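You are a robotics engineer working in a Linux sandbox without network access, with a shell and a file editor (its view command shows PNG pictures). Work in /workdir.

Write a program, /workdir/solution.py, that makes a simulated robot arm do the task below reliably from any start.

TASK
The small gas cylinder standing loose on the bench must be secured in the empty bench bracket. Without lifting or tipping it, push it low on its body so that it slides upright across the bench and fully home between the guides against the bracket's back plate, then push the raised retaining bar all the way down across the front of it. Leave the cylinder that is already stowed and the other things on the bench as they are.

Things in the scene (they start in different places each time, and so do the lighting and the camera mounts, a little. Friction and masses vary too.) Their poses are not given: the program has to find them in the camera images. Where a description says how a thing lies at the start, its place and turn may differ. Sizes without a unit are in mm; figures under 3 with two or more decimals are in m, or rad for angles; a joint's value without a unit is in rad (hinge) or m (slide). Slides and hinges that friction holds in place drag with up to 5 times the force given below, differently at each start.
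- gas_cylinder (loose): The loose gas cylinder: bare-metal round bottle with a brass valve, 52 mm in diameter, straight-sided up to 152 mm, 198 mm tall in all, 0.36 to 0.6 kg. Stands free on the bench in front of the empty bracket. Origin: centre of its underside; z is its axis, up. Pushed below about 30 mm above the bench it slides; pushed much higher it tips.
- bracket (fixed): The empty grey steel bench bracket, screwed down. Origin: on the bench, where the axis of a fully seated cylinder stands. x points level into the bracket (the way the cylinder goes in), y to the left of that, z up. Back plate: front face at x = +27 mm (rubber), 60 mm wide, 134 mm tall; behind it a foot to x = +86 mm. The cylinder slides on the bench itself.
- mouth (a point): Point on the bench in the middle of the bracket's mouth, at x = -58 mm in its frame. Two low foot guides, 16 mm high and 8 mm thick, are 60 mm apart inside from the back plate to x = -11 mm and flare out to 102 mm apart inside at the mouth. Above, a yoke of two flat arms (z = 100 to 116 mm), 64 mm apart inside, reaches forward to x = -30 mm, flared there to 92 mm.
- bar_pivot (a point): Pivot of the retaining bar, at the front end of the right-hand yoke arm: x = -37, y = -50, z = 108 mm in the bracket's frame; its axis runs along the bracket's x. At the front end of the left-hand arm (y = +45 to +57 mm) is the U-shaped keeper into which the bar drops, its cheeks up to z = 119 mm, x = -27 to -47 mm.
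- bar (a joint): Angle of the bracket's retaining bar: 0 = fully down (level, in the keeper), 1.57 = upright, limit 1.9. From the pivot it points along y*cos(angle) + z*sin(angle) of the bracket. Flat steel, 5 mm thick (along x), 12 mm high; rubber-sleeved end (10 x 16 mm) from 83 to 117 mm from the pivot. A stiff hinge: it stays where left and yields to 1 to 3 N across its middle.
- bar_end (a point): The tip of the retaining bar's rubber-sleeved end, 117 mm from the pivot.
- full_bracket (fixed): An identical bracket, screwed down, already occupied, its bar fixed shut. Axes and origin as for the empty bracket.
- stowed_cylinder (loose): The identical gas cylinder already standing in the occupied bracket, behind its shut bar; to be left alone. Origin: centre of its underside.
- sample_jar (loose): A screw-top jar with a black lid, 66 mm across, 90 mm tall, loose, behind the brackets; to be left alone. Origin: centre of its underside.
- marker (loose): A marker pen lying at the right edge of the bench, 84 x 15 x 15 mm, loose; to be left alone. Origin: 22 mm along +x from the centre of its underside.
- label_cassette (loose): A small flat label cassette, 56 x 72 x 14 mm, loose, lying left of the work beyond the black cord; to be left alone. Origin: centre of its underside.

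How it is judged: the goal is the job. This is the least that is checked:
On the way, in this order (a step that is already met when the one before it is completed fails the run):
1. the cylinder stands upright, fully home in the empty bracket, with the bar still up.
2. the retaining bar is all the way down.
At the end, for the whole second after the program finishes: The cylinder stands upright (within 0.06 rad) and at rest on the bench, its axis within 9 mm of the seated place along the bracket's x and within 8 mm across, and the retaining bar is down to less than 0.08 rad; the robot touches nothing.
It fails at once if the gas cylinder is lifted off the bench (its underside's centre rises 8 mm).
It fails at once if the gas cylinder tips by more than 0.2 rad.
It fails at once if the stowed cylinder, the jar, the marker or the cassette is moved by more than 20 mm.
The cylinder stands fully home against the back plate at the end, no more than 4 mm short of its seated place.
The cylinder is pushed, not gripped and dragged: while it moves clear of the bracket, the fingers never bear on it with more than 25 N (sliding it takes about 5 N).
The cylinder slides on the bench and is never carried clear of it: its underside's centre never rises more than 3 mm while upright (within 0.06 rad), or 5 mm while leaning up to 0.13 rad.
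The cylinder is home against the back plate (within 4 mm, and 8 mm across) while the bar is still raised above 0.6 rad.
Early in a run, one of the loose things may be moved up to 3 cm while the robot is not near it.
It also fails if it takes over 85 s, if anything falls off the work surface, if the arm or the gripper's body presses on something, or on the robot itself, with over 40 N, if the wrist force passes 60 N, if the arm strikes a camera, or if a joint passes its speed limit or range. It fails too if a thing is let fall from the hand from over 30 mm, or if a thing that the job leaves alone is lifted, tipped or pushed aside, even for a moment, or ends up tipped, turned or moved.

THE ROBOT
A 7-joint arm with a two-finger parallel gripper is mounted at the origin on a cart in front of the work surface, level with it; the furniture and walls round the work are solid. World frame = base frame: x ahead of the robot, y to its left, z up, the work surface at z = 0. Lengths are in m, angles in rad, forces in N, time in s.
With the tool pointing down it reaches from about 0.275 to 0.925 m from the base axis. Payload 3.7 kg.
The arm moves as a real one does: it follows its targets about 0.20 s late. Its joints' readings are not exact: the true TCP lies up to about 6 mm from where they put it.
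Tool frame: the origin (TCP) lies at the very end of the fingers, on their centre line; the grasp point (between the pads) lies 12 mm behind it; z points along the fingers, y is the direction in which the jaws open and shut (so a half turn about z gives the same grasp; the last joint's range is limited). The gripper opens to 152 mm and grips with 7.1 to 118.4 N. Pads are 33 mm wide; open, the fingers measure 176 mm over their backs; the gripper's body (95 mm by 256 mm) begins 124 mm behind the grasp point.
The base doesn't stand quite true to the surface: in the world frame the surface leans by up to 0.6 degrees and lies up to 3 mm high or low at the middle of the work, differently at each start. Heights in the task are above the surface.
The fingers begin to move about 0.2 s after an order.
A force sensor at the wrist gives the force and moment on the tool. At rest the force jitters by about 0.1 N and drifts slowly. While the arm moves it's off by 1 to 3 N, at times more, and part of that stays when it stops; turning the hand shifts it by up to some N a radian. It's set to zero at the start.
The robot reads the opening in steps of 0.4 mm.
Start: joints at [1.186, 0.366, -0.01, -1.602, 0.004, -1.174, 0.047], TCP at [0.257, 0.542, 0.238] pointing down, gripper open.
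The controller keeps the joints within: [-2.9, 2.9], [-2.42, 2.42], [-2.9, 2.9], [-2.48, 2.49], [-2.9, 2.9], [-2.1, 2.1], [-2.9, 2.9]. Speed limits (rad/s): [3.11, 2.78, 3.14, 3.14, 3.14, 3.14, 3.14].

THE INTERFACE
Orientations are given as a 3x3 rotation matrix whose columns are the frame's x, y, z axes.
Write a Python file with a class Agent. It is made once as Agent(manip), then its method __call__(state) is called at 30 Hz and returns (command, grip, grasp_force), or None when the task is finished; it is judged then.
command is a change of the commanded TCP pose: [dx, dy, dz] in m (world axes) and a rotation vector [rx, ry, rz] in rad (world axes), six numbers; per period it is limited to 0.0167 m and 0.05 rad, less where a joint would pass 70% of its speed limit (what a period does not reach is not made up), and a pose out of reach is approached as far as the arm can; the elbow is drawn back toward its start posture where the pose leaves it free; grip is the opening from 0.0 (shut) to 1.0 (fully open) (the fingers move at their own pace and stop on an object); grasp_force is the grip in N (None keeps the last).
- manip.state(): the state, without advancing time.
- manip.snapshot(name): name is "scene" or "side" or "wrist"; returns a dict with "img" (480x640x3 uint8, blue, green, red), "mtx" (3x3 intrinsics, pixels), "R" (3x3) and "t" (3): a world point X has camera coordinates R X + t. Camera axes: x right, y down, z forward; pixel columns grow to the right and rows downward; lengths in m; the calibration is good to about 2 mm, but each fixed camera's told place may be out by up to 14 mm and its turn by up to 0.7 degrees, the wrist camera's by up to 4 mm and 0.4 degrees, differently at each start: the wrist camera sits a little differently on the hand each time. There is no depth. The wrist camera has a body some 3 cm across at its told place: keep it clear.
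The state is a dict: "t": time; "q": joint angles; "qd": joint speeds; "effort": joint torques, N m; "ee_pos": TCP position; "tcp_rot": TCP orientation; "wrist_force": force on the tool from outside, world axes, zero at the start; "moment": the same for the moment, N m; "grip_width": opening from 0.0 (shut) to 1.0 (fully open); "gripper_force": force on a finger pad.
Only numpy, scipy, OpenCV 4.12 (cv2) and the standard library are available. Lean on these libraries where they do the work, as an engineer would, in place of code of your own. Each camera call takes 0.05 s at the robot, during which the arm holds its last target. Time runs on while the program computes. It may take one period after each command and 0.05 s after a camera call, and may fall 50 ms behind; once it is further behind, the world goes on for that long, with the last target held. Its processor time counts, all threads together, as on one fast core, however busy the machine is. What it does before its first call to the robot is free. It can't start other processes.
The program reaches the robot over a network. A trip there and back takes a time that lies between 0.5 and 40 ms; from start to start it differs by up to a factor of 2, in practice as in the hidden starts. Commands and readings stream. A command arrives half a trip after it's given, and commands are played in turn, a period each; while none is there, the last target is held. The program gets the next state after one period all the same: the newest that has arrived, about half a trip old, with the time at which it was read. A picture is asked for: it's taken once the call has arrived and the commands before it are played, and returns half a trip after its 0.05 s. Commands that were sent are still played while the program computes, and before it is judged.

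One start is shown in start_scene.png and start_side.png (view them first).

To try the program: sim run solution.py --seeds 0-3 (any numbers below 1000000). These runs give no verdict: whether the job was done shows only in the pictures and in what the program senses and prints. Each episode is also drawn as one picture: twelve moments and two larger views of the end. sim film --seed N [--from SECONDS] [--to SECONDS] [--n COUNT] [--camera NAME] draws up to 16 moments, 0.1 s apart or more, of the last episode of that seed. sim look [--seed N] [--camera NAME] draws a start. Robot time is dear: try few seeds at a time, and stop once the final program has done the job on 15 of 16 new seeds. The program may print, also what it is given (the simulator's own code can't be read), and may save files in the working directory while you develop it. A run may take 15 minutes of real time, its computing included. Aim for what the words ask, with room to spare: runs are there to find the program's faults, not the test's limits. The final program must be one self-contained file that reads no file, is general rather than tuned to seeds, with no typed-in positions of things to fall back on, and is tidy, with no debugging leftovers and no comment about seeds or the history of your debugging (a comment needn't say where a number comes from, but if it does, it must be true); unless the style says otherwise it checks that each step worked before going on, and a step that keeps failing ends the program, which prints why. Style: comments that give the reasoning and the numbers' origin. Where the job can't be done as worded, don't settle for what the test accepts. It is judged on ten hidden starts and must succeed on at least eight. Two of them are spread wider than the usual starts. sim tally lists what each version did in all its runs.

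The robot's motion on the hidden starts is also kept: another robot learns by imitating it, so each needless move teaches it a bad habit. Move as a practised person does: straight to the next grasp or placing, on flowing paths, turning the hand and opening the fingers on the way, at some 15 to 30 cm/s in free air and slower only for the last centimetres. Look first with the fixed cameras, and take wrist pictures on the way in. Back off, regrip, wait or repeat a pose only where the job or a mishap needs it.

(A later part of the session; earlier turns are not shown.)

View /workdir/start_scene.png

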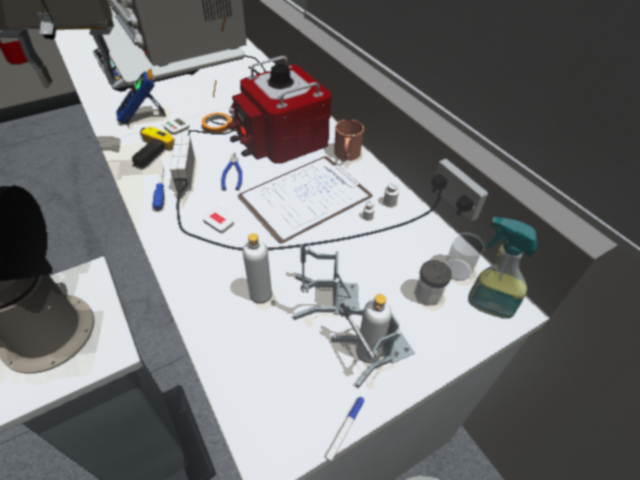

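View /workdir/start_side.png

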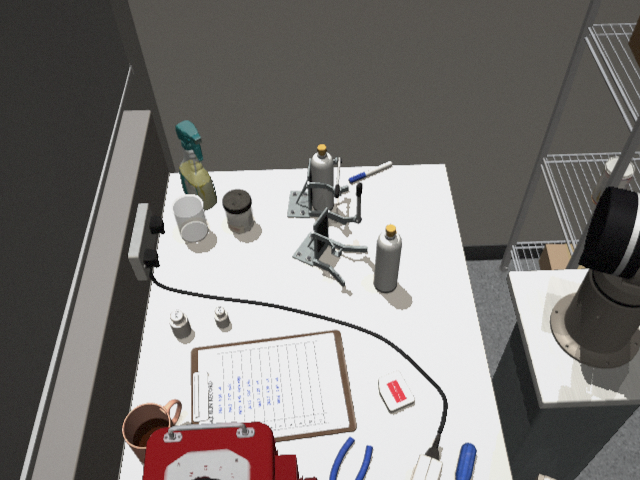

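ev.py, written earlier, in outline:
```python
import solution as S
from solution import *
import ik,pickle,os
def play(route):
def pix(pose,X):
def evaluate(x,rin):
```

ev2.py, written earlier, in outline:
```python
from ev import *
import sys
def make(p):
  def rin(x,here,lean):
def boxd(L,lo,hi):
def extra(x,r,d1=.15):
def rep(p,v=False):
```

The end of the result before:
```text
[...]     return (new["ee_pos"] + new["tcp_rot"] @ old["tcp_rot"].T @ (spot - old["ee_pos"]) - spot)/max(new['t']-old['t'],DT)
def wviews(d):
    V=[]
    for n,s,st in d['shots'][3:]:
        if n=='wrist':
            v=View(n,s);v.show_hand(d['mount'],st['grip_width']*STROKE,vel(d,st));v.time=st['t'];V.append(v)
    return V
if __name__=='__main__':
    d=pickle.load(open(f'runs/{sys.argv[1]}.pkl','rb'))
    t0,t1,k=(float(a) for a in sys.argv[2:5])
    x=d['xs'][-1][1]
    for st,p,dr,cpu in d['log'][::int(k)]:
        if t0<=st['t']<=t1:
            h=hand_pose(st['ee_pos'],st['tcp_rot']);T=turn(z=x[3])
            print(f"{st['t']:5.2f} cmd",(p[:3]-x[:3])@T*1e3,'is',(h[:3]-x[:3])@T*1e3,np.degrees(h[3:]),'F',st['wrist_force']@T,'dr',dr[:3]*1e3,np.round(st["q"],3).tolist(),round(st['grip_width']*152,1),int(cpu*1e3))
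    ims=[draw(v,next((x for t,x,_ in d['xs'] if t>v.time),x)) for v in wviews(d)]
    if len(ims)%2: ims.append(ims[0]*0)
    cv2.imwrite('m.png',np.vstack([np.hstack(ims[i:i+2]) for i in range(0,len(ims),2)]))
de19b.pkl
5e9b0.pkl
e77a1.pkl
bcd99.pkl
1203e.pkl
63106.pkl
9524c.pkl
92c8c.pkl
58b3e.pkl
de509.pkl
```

```bash
cd /workdir && sed -n 264,530p solution.py; cat plot.py t7.py
```

```text

    def darkness(self, x, body, points):
        uv = self.project(x, placed(self.frames(x)[body], points)).astype(np.float32)
        return -np.log(cv2.remap(self.grey, uv[None], None, cv2.INTER_LINEAR, borderValue=128) + 20).mean()


def fit_step(views, x, mean, cov, reach):
    """One robust Gauss-Newton step on the edges within reach (pixels), with a Gaussian prior."""
    H = np.linalg.inv(cov)
    g = H @ (x - mean)
    for view in views:
        edges = view.edges(x, reach)
        if not edges:
            continue
        r = view.misfit(x, edges)
        J = approx_fprime(x, view.misfit, 1e-6, edges).reshape(len(r), len(x))
        # Cauchy weights. Neighbouring points err together, so each counts as good to 1.5 px only.
        w = 1 / (1 + (r / (0.4 * reach)) ** 2) / 1.5 ** 2
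        H = H + J.T @ (J * w[:, None])
        g = g + J.T @ (w * r)
    return x - np.linalg.solve(H, g), np.linalg.inv(H)


def bar_angle(views, x):
    """The angle at which the model's sleeve covers the blackest pixels."""
    x = x.copy()
    sleeve = box([0], (87, 93, 100, 107, 113), (-3, 3))
    angles, scores = np.arange(0.6, 1.91, 0.05), []
    for x[BAR_ANGLE] in angles:
        scores.append(sum(view.darkness(x, "bar", sleeve) for view in views))
    return angles[np.argmax(scores)]


def survey(views):
    """Find the whole layout in the two fixed cameras' pictures."""
    x = np.zeros(SIZE)
    x[BAR_ANGLE], x[LAG] = np.pi / 2, 0.01
    for view in views:
        view.prepare_search(1.5)
    near = grid(6 * MM, 2 * MM)
    headings = np.arange(-1.4, 1.41, 0.1)       # any bracket that opens toward the robot

    # A valve is a brass blob that both cameras put at one place, give or take their errors.
    # Of those, the loose cylinder has the best bare outline, the stowed one the best bracket.
    pairs = [np.array(p) for p in itertools.product(*(v.valves() for v in views))
             if np.linalg.norm(p[0] - p[1]) < 0.07]

    def score(pair, body, slot):
        total = 0
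        for view, x[slot] in zip(views, pair):
            total += view.match(x, body, only(body), near).max()
        return total / len(views)

    loose = max(pairs, key=lambda pair: score(pair, "cylinder", CYL), default=None)
    if loose is None:
        raise Mishap("no cylinder is to be seen")
    options = [(score(pair, "full", STOWED), x[STOWED_YAW], pair) for pair in pairs
               if 0.05 < np.linalg.norm(pair - loose, axis=1).min() < 0.45 for x[STOWED_YAW] in headings]
    if not options:
        raise Mishap("the stowed cylinder is not to be seen")
    _, x[STOWED_YAW], stowed = max(options, key=lambda option: option[0])
    x[CYL], x[STOWED] = loose.mean(0), stowed.mean(0)
    for view, error in zip(views, (loose - x[CYL] + stowed - x[STOWED]) / 2):
        x[MOUNT[view.name]][:3] = view.R[:, :2] @ error

    # The empty bracket faces the loose cylinder: try seats 8 to 26 cm beyond it.
    options = []
    for x[YAW] in headings:
        axes = turn(z=x[YAW])[:2, :2]
        x[SEAT_XY] = x[CYL] + axes @ [0.17, 0]
        shifts = grid(90 * MM, 5 * MM) @ axes.T
        scores = np.mean([v.match(x, "bracket", only("bracket", "bar"), shifts) for v in views], axis=0)
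        scores[np.linalg.norm(x[SEAT_XY] + shifts - x[STOWED], axis=1) < 0.09] = -1
        options.append((scores.max(), x[YAW], x[SEAT_XY] + shifts[scores.argmax()]))
    best, x[YAW], x[SEAT_XY] = max(options, key=lambda option: option[0])
    if best < 0.25:     # a bracket scores about 0.5, clutter up to 0.2
        raise Mishap("the empty bracket is not to be seen")

    mean = x.copy()
    mean[MOUNT["side"]] = mean[MOUNT["scene"]] = 0
    for reach in (4, 4, 3, 3, 2):
        x, _ = fit_step(views, x, mean, uncertainty(0.02, 0.1, 0.1), reach)
    x[BAR_ANGLE] = bar_angle(views, x)
    return x


def fit_mount(view, x):
    """Start the estimate that the wrist pictures will refine, from one that shows the open fingers.

    The fixed cameras' layout is good to 2 mm in itself but may lie 2 cm out as a whole. The wide
    spread of the fingertips gives the wrist camera's distance from them, and so the heights.
    """
    view.parts, mean = HAND_PARTS, x
    for reach in (10, 8, 5, 3, 2):
        x, cov = fit_step([view], x, mean, uncertainty(0.002, 0.012, 0.001) + shared_shift(0.012, 0), reach)
    return x, cov


def absorb(view, x, cov):
    """Update the scene from a wrist picture, a slice of the work per period.

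    Returns the new x and covariance, and whether the cylinder's outline was found.
    """
    x, lost = x.copy(), cov[0, 0] > 0.005 ** 2
    cov = cov + shared_shift(1 * MM, 1 * MM)        # the joints' errors change as the arm moves
    view.prepare_search(2.0)
    yield
    if lost:
        shifts = grid(26 * MM, 2 * MM)
        scores = sum(view.match(x, body, view.parts, shifts) for body in ("bracket", "full"))
        if scores.max() > 0.4:
            for slot in (SEAT_XY, STOWED, CYL):
                x[slot] += shifts[scores.argmax()]
        yield
    mean = x.copy()
    shifts = grid(50 * MM, 2 * MM)
    scores = view.match(x, "cylinder", only("cylinder") + HAND_PARTS, shifts)
    found = scores.max() > 0.35                     # in the open a cylinder scores about 0.6
    if found:
        x[CYL] += shifts[scores.argmax()]
    if np.linalg.norm(x[CYL] - mean[CYL]) > 6 * MM:     # it has been moved, so it tells nothing of the rest
        cov[CYL, CYL] += np.eye(2) * 0.05 ** 2
    for reach in (6, 5, 4, 3, 2):
        yield
        x, fitted = fit_step([view], x, mean, cov, reach)
    return x, fitted, found


# ---------------------------------------------------------------------------- planning
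# A hand pose is (x, y, z, heading, tilt, roll). The place is that of the "nose", midway
# between the fingertips' leading corners, which are what touches the cylinder. Tilt leans
# the wrist back from the nose; roll leans it to the right. A route is a table of poses with
# a seventh column, the top speed.
UP = np.eye(6)[2]
NOSE = 16.5 * MM        # half the pad's width, ahead of the TCP
STROKE = 152 * MM
GAP = 26 * MM           # meets the cylinder 30 degrees to each side; 50 mm wide, within the guides' 60
# From the nose to the cradled cylinder's axis; the pads touch 1.5 mm later than sharp corners would.
CRADLE = np.sqrt(RADIUS ** 2 - (GAP / 2) ** 2) - 1.5 * MM
PUSH_Z = 21 * MM        # 9 mm below the tipping height; the trailing corners clear the bench by 7
TILT = 0.42             # keeps the body behind the raised bar when the cylinder is home
MIN_TILT = 0.16         # at landing; grows to 0.2 by the touch, which keeps the body off the cylinder
RUN_IN = 28 * MM        # the hand lands this far behind the place of the touch
# Link sizes, fitted to the joint and TCP readings. With the elbow at its limit the wrist is
# 0.34 m from the shoulder; to come nearer than that the whole arm has to swing round.
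SHOULDER, WRIST_TO_TCP, FOLDED = np.array([0, 0, 0.3034]), 0.4102, 0.34
HOUSING = np.array([[-32, -128, -263], [32, 128, -136]]) * MM
FREE, LOOKING, SLIDE, SWEEP, TOUCH = 0.29, 0.17, 0.08, 0.12, 0.03   # speeds; pictures blur above LOOKING
# A stop is felt 0.2 s late. The arm gives about 3 N per mm forward and up to 40 downward, so
# these speeds keep the force near 20 N.
SEATING, PRESSING = 0.014, 0.007
ACCEL = 0.5
APPROACH_ROWS, PUSH_ROWS, RISE_ROWS = 100, 60, 60
# The bar is pushed in the middle of its sleeve while raised, and at the end between the sleeve's
# inner step (83 mm out), on which a finger catches, and the keeper (95 mm), which would stop one.
LEVER_UP, LEVER_DOWN = 96 * MM, 89 * MM
BAR_NOSE_X = -32 * MM       # overlaps the sleeve by 10 mm and stays 6 mm off the cylinder
TIP_RISE = (BAR_NOSE_X + 42 * MM) * np.tan(TILT)    # the nose above the sleeve's front edge (x = -42 mm)
SHUT_Z = PIVOT[2] + 8 * MM + TIP_RISE


def tool_pose(pose):
    """TCP position and rotation of a hand pose, or of an array of them."""
    angles = np.stack([pose[..., 3], pose[..., 5], -pose[..., 4]], -1)
    R = Rotation.from_euler("ZXY", angles).as_matrix() * [1, -1, -1]
    return pose[..., :3] - NOSE * R[..., 0], R


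def hand_pose(tcp, R):
    heading, roll, pitch = Rotation.from_matrix(R * [1, -1, -1]).as_euler("ZXY")
    return np.r_[tcp + NOSE * R[:, 0], heading, -pitch, roll]


def toward(heading):
    """A level unit step, as a change of hand pose."""
    return np.r_[np.cos(heading), np.sin(heading), 0, 0, 0, 0]


def curve(controls, count):
    """Points of the smooth curve that runs from the first control point to the last."""
    degree = min(3, len(controls) - 1)
    knots = np.r_[[0] * degree, np.linspace(0, 1, len(controls) - degree + 1), [1] * degree]
    return BSpline(knots, np.array(controls), degree)(np.linspace(0, 1, count))


def ease_elbow(poses):
    """Take tilt off, down to MIN_TILT, wherever the wrist would come too near the shoulder."""
    eased, wanted = poses.copy(), poses[:, 4]
    for _ in range(4):
        tcp, R = tool_pose(eased)
        spare = np.linalg.norm(tcp - WRIST_TO_TCP * R[..., 2] - SHOULDER, axis=1) - FOLDED
        eased[:, 4] = np.clip(eased[:, 4] + spare / WRIST_TO_TCP, np.minimum(MIN_TILT, wanted), wanted)
    eased[:, 4] = wanted - gaussian_filter1d(wanted - eased[:, 4], 3, mode="nearest")
    return eased


def push_poses(x, tilt, roll):
    """The landing pose, and the poses from the touch onward that slide the cylinder home.

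    They run on 14 mm past the seat, for it is the force that ends the push.
    """
    start = np.minimum(from_seat(x, x[CYL]), [-2 * MM, np.inf])
    # Straight for a point inside the flare, rounding off to enter the parallel guides square.
    bend = np.array([max(-0.035, start[0] / 2), 0])
    track = curve([start, (start + bend) / 2, bend + 0.2 * (start - bend), bend, bend / 2, [0.014, 0]], PUSH_ROWS)
    # Turning the hand on the way would reverse the shoulder, whose friction then dips the tips by
    # some 3 mm. The V holds over +-0.52 rad, so one heading serves: within 0.25 rad of the course
    # if that leaves it within 0.2 of the bracket's, at which the tips still fit between the guides.
    course = np.arctan2(-start[1], max(bend[0] - start[0], 0.03))
    heading = x[YAW] + np.clip(course - np.clip(course, -0.25, 0.25), -0.2, 0.2)
    nose = x[SEAT_XY] + track @ turn(z=x[YAW])[:2, :2].T - CRADLE * toward(heading)[:2]
    # Extra tilt and roll lower the trailing corner; the nose goes up by half of that.
    drop = 2 * NOSE * (np.sin(tilt) - np.sin(TILT)) + 25 * MM * abs(np.sin(roll))
    poses = np.c_[nose, bench_z(x, nose) + PUSH_Z + drop / 2, np.tile([heading, tilt, roll], (PUSH_ROWS, 1))]
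    # The tips sag about 1 mm as they take the load, so they are ordered up by as much.
    poses[:, 2] -= np.interp(track[:, 0] - start[0], [0, 0.012], [1 * MM, 0])
    # Near the base the hand lands with less tilt and gains it evenly, to have it all by the bar.
    # No joint then has to start from rest, and stick, just as the cylinder is met.
    landing = ease_elbow(poses[:1] - RUN_IN * toward(heading))[0]
    poses[:, 4] = np.interp(track[:, 0], [start[0] - RUN_IN, bend[0] / 2], [landing[4], tilt])
    return landing, poses


def choose_lean(x):
    """The least tilt and roll with which the wide body passes the stowed cylinder 15 mm off."""
    stowed = placed(scene_frames(x)["full"], np.vstack([lathe((26, 125), (26, 138), (11, 185))] + CROWN)[::2])
    away = np.sign(from_seat(x, x[STOWED])[1])
    options = []
    for tilt, roll in itertools.product(TILT + np.arange(3) * 0.06, away * np.arange(6) * 0.04):
        tcp, R = tool_pose(push_poses(x, tilt, roll)[1][::-5])
        local = (stowed - tcp[:, None]) @ R
        outside = np.maximum(HOUSING[0] - local, local - HOUSING[1])
        room = (np.linalg.norm(np.maximum(outside, 0), axis=2) + np.minimum(outside.max(axis=2), 0)).min()
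        options.append((min(room, 0.015) - 0.01 * (abs(roll) + 1.5 * tilt), tilt, roll))
    return max(options)[1:]


def route_in(x, here, lean):
    """From here, down behind the cylinder, and on with it to the seat."""
    landing, push = push_poses(x, *lean)
    first = push[0]
    over = landing + 0.15 * UP
    over[4] = 0.3       # enough tilt to show the bracket's mouth to the wrist camera
    controls = [here, over, landing + 0.07 * UP, landing, (landing + first) / 2, first]
    if np.linalg.norm(here[:2] - first[:2]) > 0.3:
        # Come round the base on an arc, hand upright. A straight, leaning line would draw the
        # wrist in over the shoulder, and the elbow would swing out into the furniture.
        beside = first + 0.02 * toward(first[3]) + 0.16 * toward(first[3] + np.pi / 2) + 0.18 * UP
        beside[4:] = 0.15, 0
        midway = (here + beside) / 2
        midway[:2] *= np.linalg.norm(here[:2]) / np.linalg.norm(midway[:2])
        controls[1:1] = midway, beside
    poses = np.vstack([ease_elbow(curve(controls, APPROACH_ROWS + 1)[:-1]), push])
    from_contact = np.linalg.norm(poses[:, :3] - first[:3], axis=1)
    from_end = np.linalg.norm(poses[:, :3] - push[-1, :3], axis=1)
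    speed = np.r_[np.interp(from_contact[:APPROACH_ROWS], [0.012, 0.1, 0.26, 0.4], [TOUCH, LOOKING, LOOKING, FREE]),
                  np.interp(from_contact[APPROACH_ROWS:], [0.004, 0.025], [TOUCH, SLIDE])]
    return np.c_[poses, np.minimum(speed, np.interp(from_end, [0.015, 0.032, 0.2], [SEATING, SLIDE, FREE]))]


def route_to_bar(x, here):
    """Back out, up round the far side of the bar, and down with it along its arc."""
    angles = np.linspace(x[BAR_ANGLE] + 0.15, -0.11, 90)    # 13 mm of run-up, 10 mm of overrun
    c, s = np.cos(angles), np.sin(angles)
    lever = np.interp(angles, [0.2, 0.7], [LEVER_DOWN, LEVER_UP])
    # The left edge of the shut tips, 11 mm off centre, rides on the sleeve, 8 mm off the bar's axis.
    nose = np.c_[np.full(len(c), BAR_NOSE_X), PIVOT[1] + lever * c - 8 * MM * s - 11 * MM,
from an import *
def plot(series,t,lo,hi,title,W=480,H=170):
    im=np.full((H,W,3),255,np.uint8)
    Y=lambda v:int(H-(v-lo)/(hi-lo)*H)
    cv2.line(im,(0,Y(0)),(W,Y(0)),(180,180,180))
    for s in range(int(t[0])+1,int(t[-1])+1):
        X=int((s-t[0])/(t[-1]-t[0])*W);cv2.line(im,(X,0),(X,H),(230,230,230));cv2.putText(im,str(s),(X,H-3),0,.35,(0,0,0))
    for s,c in zip(series,[(0,0,255),(0,160,0),(255,0,0),(0,160,220),(200,0,200),(0,0,0),(160,160,0)]):
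        cv2.polylines(im,[np.c_[(t-t[0])/(t[-1]-t[0])*W,H-(s-lo)/(hi-lo)*H].astype(np.int32)],False,c,1,cv2.LINE_AA)
    cv2.putText(im,f'{title} [{lo},{hi}]',(3,12),0,.42,(0,0,0));cv2.rectangle(im,(0,0),(W,H),(0,0,0));return im
rows=[]
for h in sys.argv[1:]:
    d=pickle.load(open(f'runs/{h}.pkl','rb'));x=d['xs'][-1][1];T=turn(z=x[3]);L=[l for l in d['log'] if l[0]['t']>2.5]
    t=np.array([l[0]['t'] for l in L]);P=np.array([hand_pose(l[0]['ee_pos'],l[0]['tcp_rot']) for l in L]);F=np.array([l[0]['wrist_force'] for l in L])@T
    Q=np.array([l[0]['q'] for l in L]);Q[:,3]+=2.48;B=(P[:,:3]-x[:3])@T*1e3
    i=np.argmax(B[:,2]<42);F-=np.median(F[i-10:i],0)
    zz=(P[:,2]-bench_z(x,P[:,:2]))*1e3
    rows.append(np.hstack([plot(F.T,t,-25,25,h+' F'),plot(B.T,t,-200,220,'pos'),plot([zz-21,B[:,1],np.array([l[2][2] for l in L])*1e3,B[:,0]+32],t,-8,8,'z-21,y,lift,x+32'),plot(Q.T,t,-1.5,1.5,'q')]))
cv2.imwrite('m.png',np.vstack(rows))
from ev import *
np.set_printoptions(precision=3,suppress=True,linewidth=220)
d=pickle.load(open('runs/bcd99.pkl','rb'));L=[l for l in d['log'] if l[0]['t']<6.95]
P=np.array([l[1] for l in L]);Q=ik.track(*tool_pose(P),K,W)
for l,q in list(zip(L,Q))[-60::2]: print(round(l[0]['t'],2),round(l[1][4],3),q,l[0]['q'])
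```

```bash
cd /workdir && python3 - <<'E'
s=open('solution.py').read()
old=s[s.index("    poses = np.vstack([ease_elbow(curve(controls, APPROACH_ROWS + 1)[:-1]), push])"):s.index("    from_end = np.linalg")]
new='''    way = curve(controls, APPROACH_ROWS + 1)[:-1]
    # The easing fades out before the landing, from where the tilt must grow without a step.
    share = np.interp(np.linalg.norm(way[:, :3] - first[:3], axis=1), [RUN_IN, 3 * RUN_IN], [0, 1])
    poses = np.vstack([way + share[:, None] * (ease_elbow(way) - way), push])
    from_contact = np.linalg.norm(poses[:, :3] - first[:3], axis=1)
'''
s=s.replace(old,new)
open('solution.py','w').write(s)
E
cat > t8.py <<'E'
from ev import *
np.set_printoptions(precision=3,suppress=True,linewidth=220)
x=pickle.load(open('runs/bcd99.pkl','rb'))['xs'][-2][1]
x0=pickle.load(open('runs/bcd99.pkl','rb'))['xs'][0][1]
r=evaluate(x0,S.route_in);A,Q,n=r['A'],r['Q'],r['n']
for i in range(n-40,len(A),4): print(i-n,A[i,:6],(Q[i+1]-Q[i])*30,Q[i,[2,3]])
for x in XS:
    r=evaluate(x,S.route_in);A,Q,n=r['A'],r['Q'],r['n'];qd=np.diff(Q,axis=0)[n-8:len(A)-25]*30
    print(np.linalg.norm(x[CYL]).round(2),qd[:,[1,3,5]].min(0),qd[:,[1,3,5]].max(0))
E
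OMP_NUM_THREADS=1 python3 t8.py; OMP_NUM_THREADS=1 python3 -c "from ev2 import *; rep(None)"
```

```text
-40 [ 0.366 -0.079  0.069 -0.446  0.166  0.   ] [-0.305  0.238  0.237 -0.075  0.27   0.274 -0.307] [-0.435 -2.407]
-36 [ 0.366 -0.079  0.056 -0.446  0.162  0.   ] [-0.234  0.195  0.199 -0.076  0.207  0.264 -0.225] [-0.405 -2.417]
-32 [ 0.367 -0.08   0.046 -0.446  0.162  0.   ] [-0.195  0.165  0.174 -0.066  0.17   0.24  -0.182] [-0.38  -2.427]
-28 [ 0.368 -0.08   0.037 -0.446  0.163  0.   ] [-0.165  0.143  0.152 -0.055  0.143  0.221 -0.151] [-0.358 -2.435]
-24 [ 0.37  -0.081  0.03  -0.446  0.167  0.   ] [-0.144  0.124  0.13  -0.036  0.117  0.197 -0.129] [-0.339 -2.442]
-20 [ 0.373 -0.082  0.024 -0.446  0.172  0.   ] [-0.102  0.093  0.084 -0.008  0.08   0.156 -0.095] [-0.324 -2.445]
-16 [ 0.377 -0.084  0.021 -0.446  0.179  0.   ] [-0.049  0.053  0.029  0.013  0.044  0.093 -0.059] [-0.316 -2.445]
-12 [ 0.381 -0.086  0.02  -0.446  0.186  0.   ] [-0.025  0.033  0.007  0.018  0.031  0.06  -0.044] [-0.313 -2.443]
-8 [ 0.385 -0.088  0.02  -0.446  0.193  0.   ] [-0.018  0.028  0.001  0.021  0.027  0.052 -0.039] [-0.312 -2.44 ]
-4 [ 0.388 -0.09   0.02  -0.446  0.199  0.   ] [-0.017  0.026 -0.     0.021  0.025  0.05  -0.038] [-0.312 -2.438]
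0 [ 0.392 -0.092  0.02  -0.446  0.205  0.   ] [-0.042  0.014  0.005  0.017  0.017  0.044 -0.051] [-0.312 -2.435]
4 [ 0.395 -0.094  0.02  -0.446  0.212  0.   ] [-0.052  0.016  0.009  0.02   0.016  0.054 -0.056] [-0.312 -2.432]
8 [ 0.399 -0.098  0.021 -0.446  0.22   0.   ] [-0.073  0.023  0.022  0.021  0.018  0.074 -0.067] [-0.31 -2.43]
12 [ 0.404 -0.102  0.021 -0.446  0.23   0.   ] [-0.109  0.034  0.043  0.025  0.019  0.107 -0.084] [-0.306 -2.427]
16 [ 0.411 -0.108  0.021 -0.446  0.244  0.   ] [-0.153  0.045  0.068  0.03   0.017  0.147 -0.102] [-0.299 -2.423]
20 [ 0.419 -0.114  0.021 -0.446  0.261  0.   ] [-0.158  0.046  0.076  0.03   0.016  0.15  -0.1  ] [-0.29  -2.419]
24 [ 0.428 -0.121  0.021 -0.446  0.278  0.   ] [-0.162  0.046  0.083  0.03   0.014  0.152 -0.097] [-0.279 -2.415]
28 [ 0.436 -0.128  0.021 -0.446  0.294  0.   ] [-0.165  0.046  0.089  0.03   0.012  0.153 -0.093] [-0.268 -2.411]
32 [ 0.444 -0.135  0.021 -0.446  0.311  0.   ] [-0.168  0.047  0.094  0.03   0.008  0.155 -0.088] [-0.256 -2.407]
36 [ 0.452 -0.141  0.021 -0.446  0.327  0.   ] [-0.169  0.048  0.099  0.029  0.003  0.157 -0.082] [-0.243 -2.403]
40 [ 0.461 -0.148  0.021 -0.446  0.344  0.   ] [-0.169  0.049  0.102  0.03  -0.002  0.158 -0.075] [-0.229 -2.399]
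44 [ 0.469 -0.155  0.021 -0.446  0.36   0.   ] [-0.168  0.051  0.104  0.03  -0.006  0.159 -0.068] [-0.216 -2.395]
48 [ 0.477 -0.161  0.021 -0.446  0.377  0.   ] [-0.152  0.056  0.098  0.035 -0.005  0.16  -0.059] [-0.202 -2.391]
52 [ 0.486 -0.168  0.021 -0.446  0.394  0.   ] [-0.118  0.064  0.083  0.043  0.006  0.158 -0.049] [-0.19  -2.386]
56 [ 0.495 -0.173  0.021 -0.446  0.411  0.   ] [-0.091  0.07   0.071  0.049  0.015  0.156 -0.041] [-0.179 -2.38 ]
60 [ 0.504 -0.177  0.021 -0.446  0.42   0.   ] [-0.049  0.048  0.004  0.133 -0.005 -0.084 -0.033] [-0.174 -2.367]
64 [ 0.51  -0.18   0.021 -0.446  0.42   0.   ] [-0.028  0.028  0.003  0.078  0.011 -0.049 -0.032] [-0.173 -2.352]
68 [ 0.514 -0.182  0.021 -0.446  0.42   0.   ] [-0.017  0.016  0.003  0.046  0.018 -0.03  -0.031] [-0.173 -2.343]
72 [ 0.516 -0.183  0.021 -0.446  0.42   0.   ] [-0.014  0.012  0.002  0.038  0.02  -0.025 -0.029] [-0.173 -2.338]
76 [ 0.518 -0.184  0.021 -0.446  0.42   0.   ] [-0.012  0.011  0.002  0.033  0.02  -0.021 -0.029] [-0.172 -2.333]
0.47 [ 0.016  0.049 -0.012] [0.049 0.129 0.022]
0.55 [ 0.011  0.048 -0.019] [0.073 0.158 0.025]
0.49 [0.022 0.042 0.001] [0.07  0.111 0.034]
0.52 [ 0.025  0.048 -0.029] [0.08  0.146 0.   ]
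0.56 [-0.006  0.056 -0.096] [ 0.045  0.167 -0.037]
0.46 [0.003 0.013 0.042] [0.047 0.031 0.172]
0.52 [ 0.012  0.05  -0.025] [ 0.066  0.139 -0.009]
0.47 [0.015 0.026 0.027] [0.06  0.07  0.104]
0.51 [ 0.013  0.056 -0.012] [0.059 0.131 0.009]
0.52 [ 0.019  0.05  -0.01 ] [0.069 0.151 0.01 ]
0.47 [0.017 0.029 0.026] [0.066 0.078 0.098]
0.44 [0.017 0.02  0.035] [0.063 0.062 0.137]
0.4 [0.018 0.02  0.037] [0.07  0.064 0.131]
0.6 [-0.003  0.043 -0.084] [ 0.041  0.147 -0.027]
0.43 [ 0.001 -0.01   0.053] [0.046 0.013 0.218]
0.55 [ 0.031  0.073 -0.102] [ 0.099  0.198 -0.038]
0.38 [0.001 0.    0.032] [0.05  0.045 0.165]
0.47 [-0.001  0.013  0.025] [0.053 0.085 0.07 ]
0.42 [0.035 0.018 0.048] [0.107 0.049 0.173]
0.48 [0.021 0.038 0.017] [0.066 0.095 0.078]
0.4 [-0.001  0.003  0.038] [0.053 0.031 0.192]
0.57 [ 0.007  0.063 -0.103] [ 0.065  0.177 -0.039]
0.4 [0.003 0.017 0.032] [0.055 0.043 0.153]
0.56 [-0.009  0.043 -0.081] [ 0.036  0.15  -0.022]
0.44 [ 0.003 -0.007  0.048] [0.08  0.036 0.176]
0.43 [0.011 0.007 0.043] [0.084 0.049 0.156]
0.39 [0.036 0.    0.027] [0.076 0.07  0.135]
0.4 [-0.014  0.004  0.04 ] [0.054 0.055 0.075]
0.42 [-0.003 -0.009  0.034] [0.037 0.038 0.205]
0.57 [ 0.021  0.061 -0.07 ] [0.107 0.169 0.081]
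0.43 [0.016 0.021 0.05 ] [0.058 0.035 0.181]
0.49 [0.015 0.035 0.01 ] [0.07  0.106 0.055]
0.4 [0.024 0.021 0.035] [0.077 0.065 0.133]
0.52 [ 0.017  0.038 -0.01 ] [0.074 0.129 0.005]
0.42 [-0.007  0.006  0.043] [0.057 0.045 0.102]
0.42 [-0.01  -0.074  0.045] [0.023 0.006 0.313]
med [ 0.08  0.58 -2.41  0.46  1.11 -0.04  0.01  5.58] min [-0.17  0.4  -2.48  0.12  0.58 -0.21 -0.01  5.03] max [ 0.3   1.03 -2.27  1.7   2.46  0.03  0.04  6.33] bad 1
   clear,vis1,vis2,z2,z1 med [15.36  0.9   0.4   0.13  0.19] min [14.22  0.5   0.    0.12  0.19]
```

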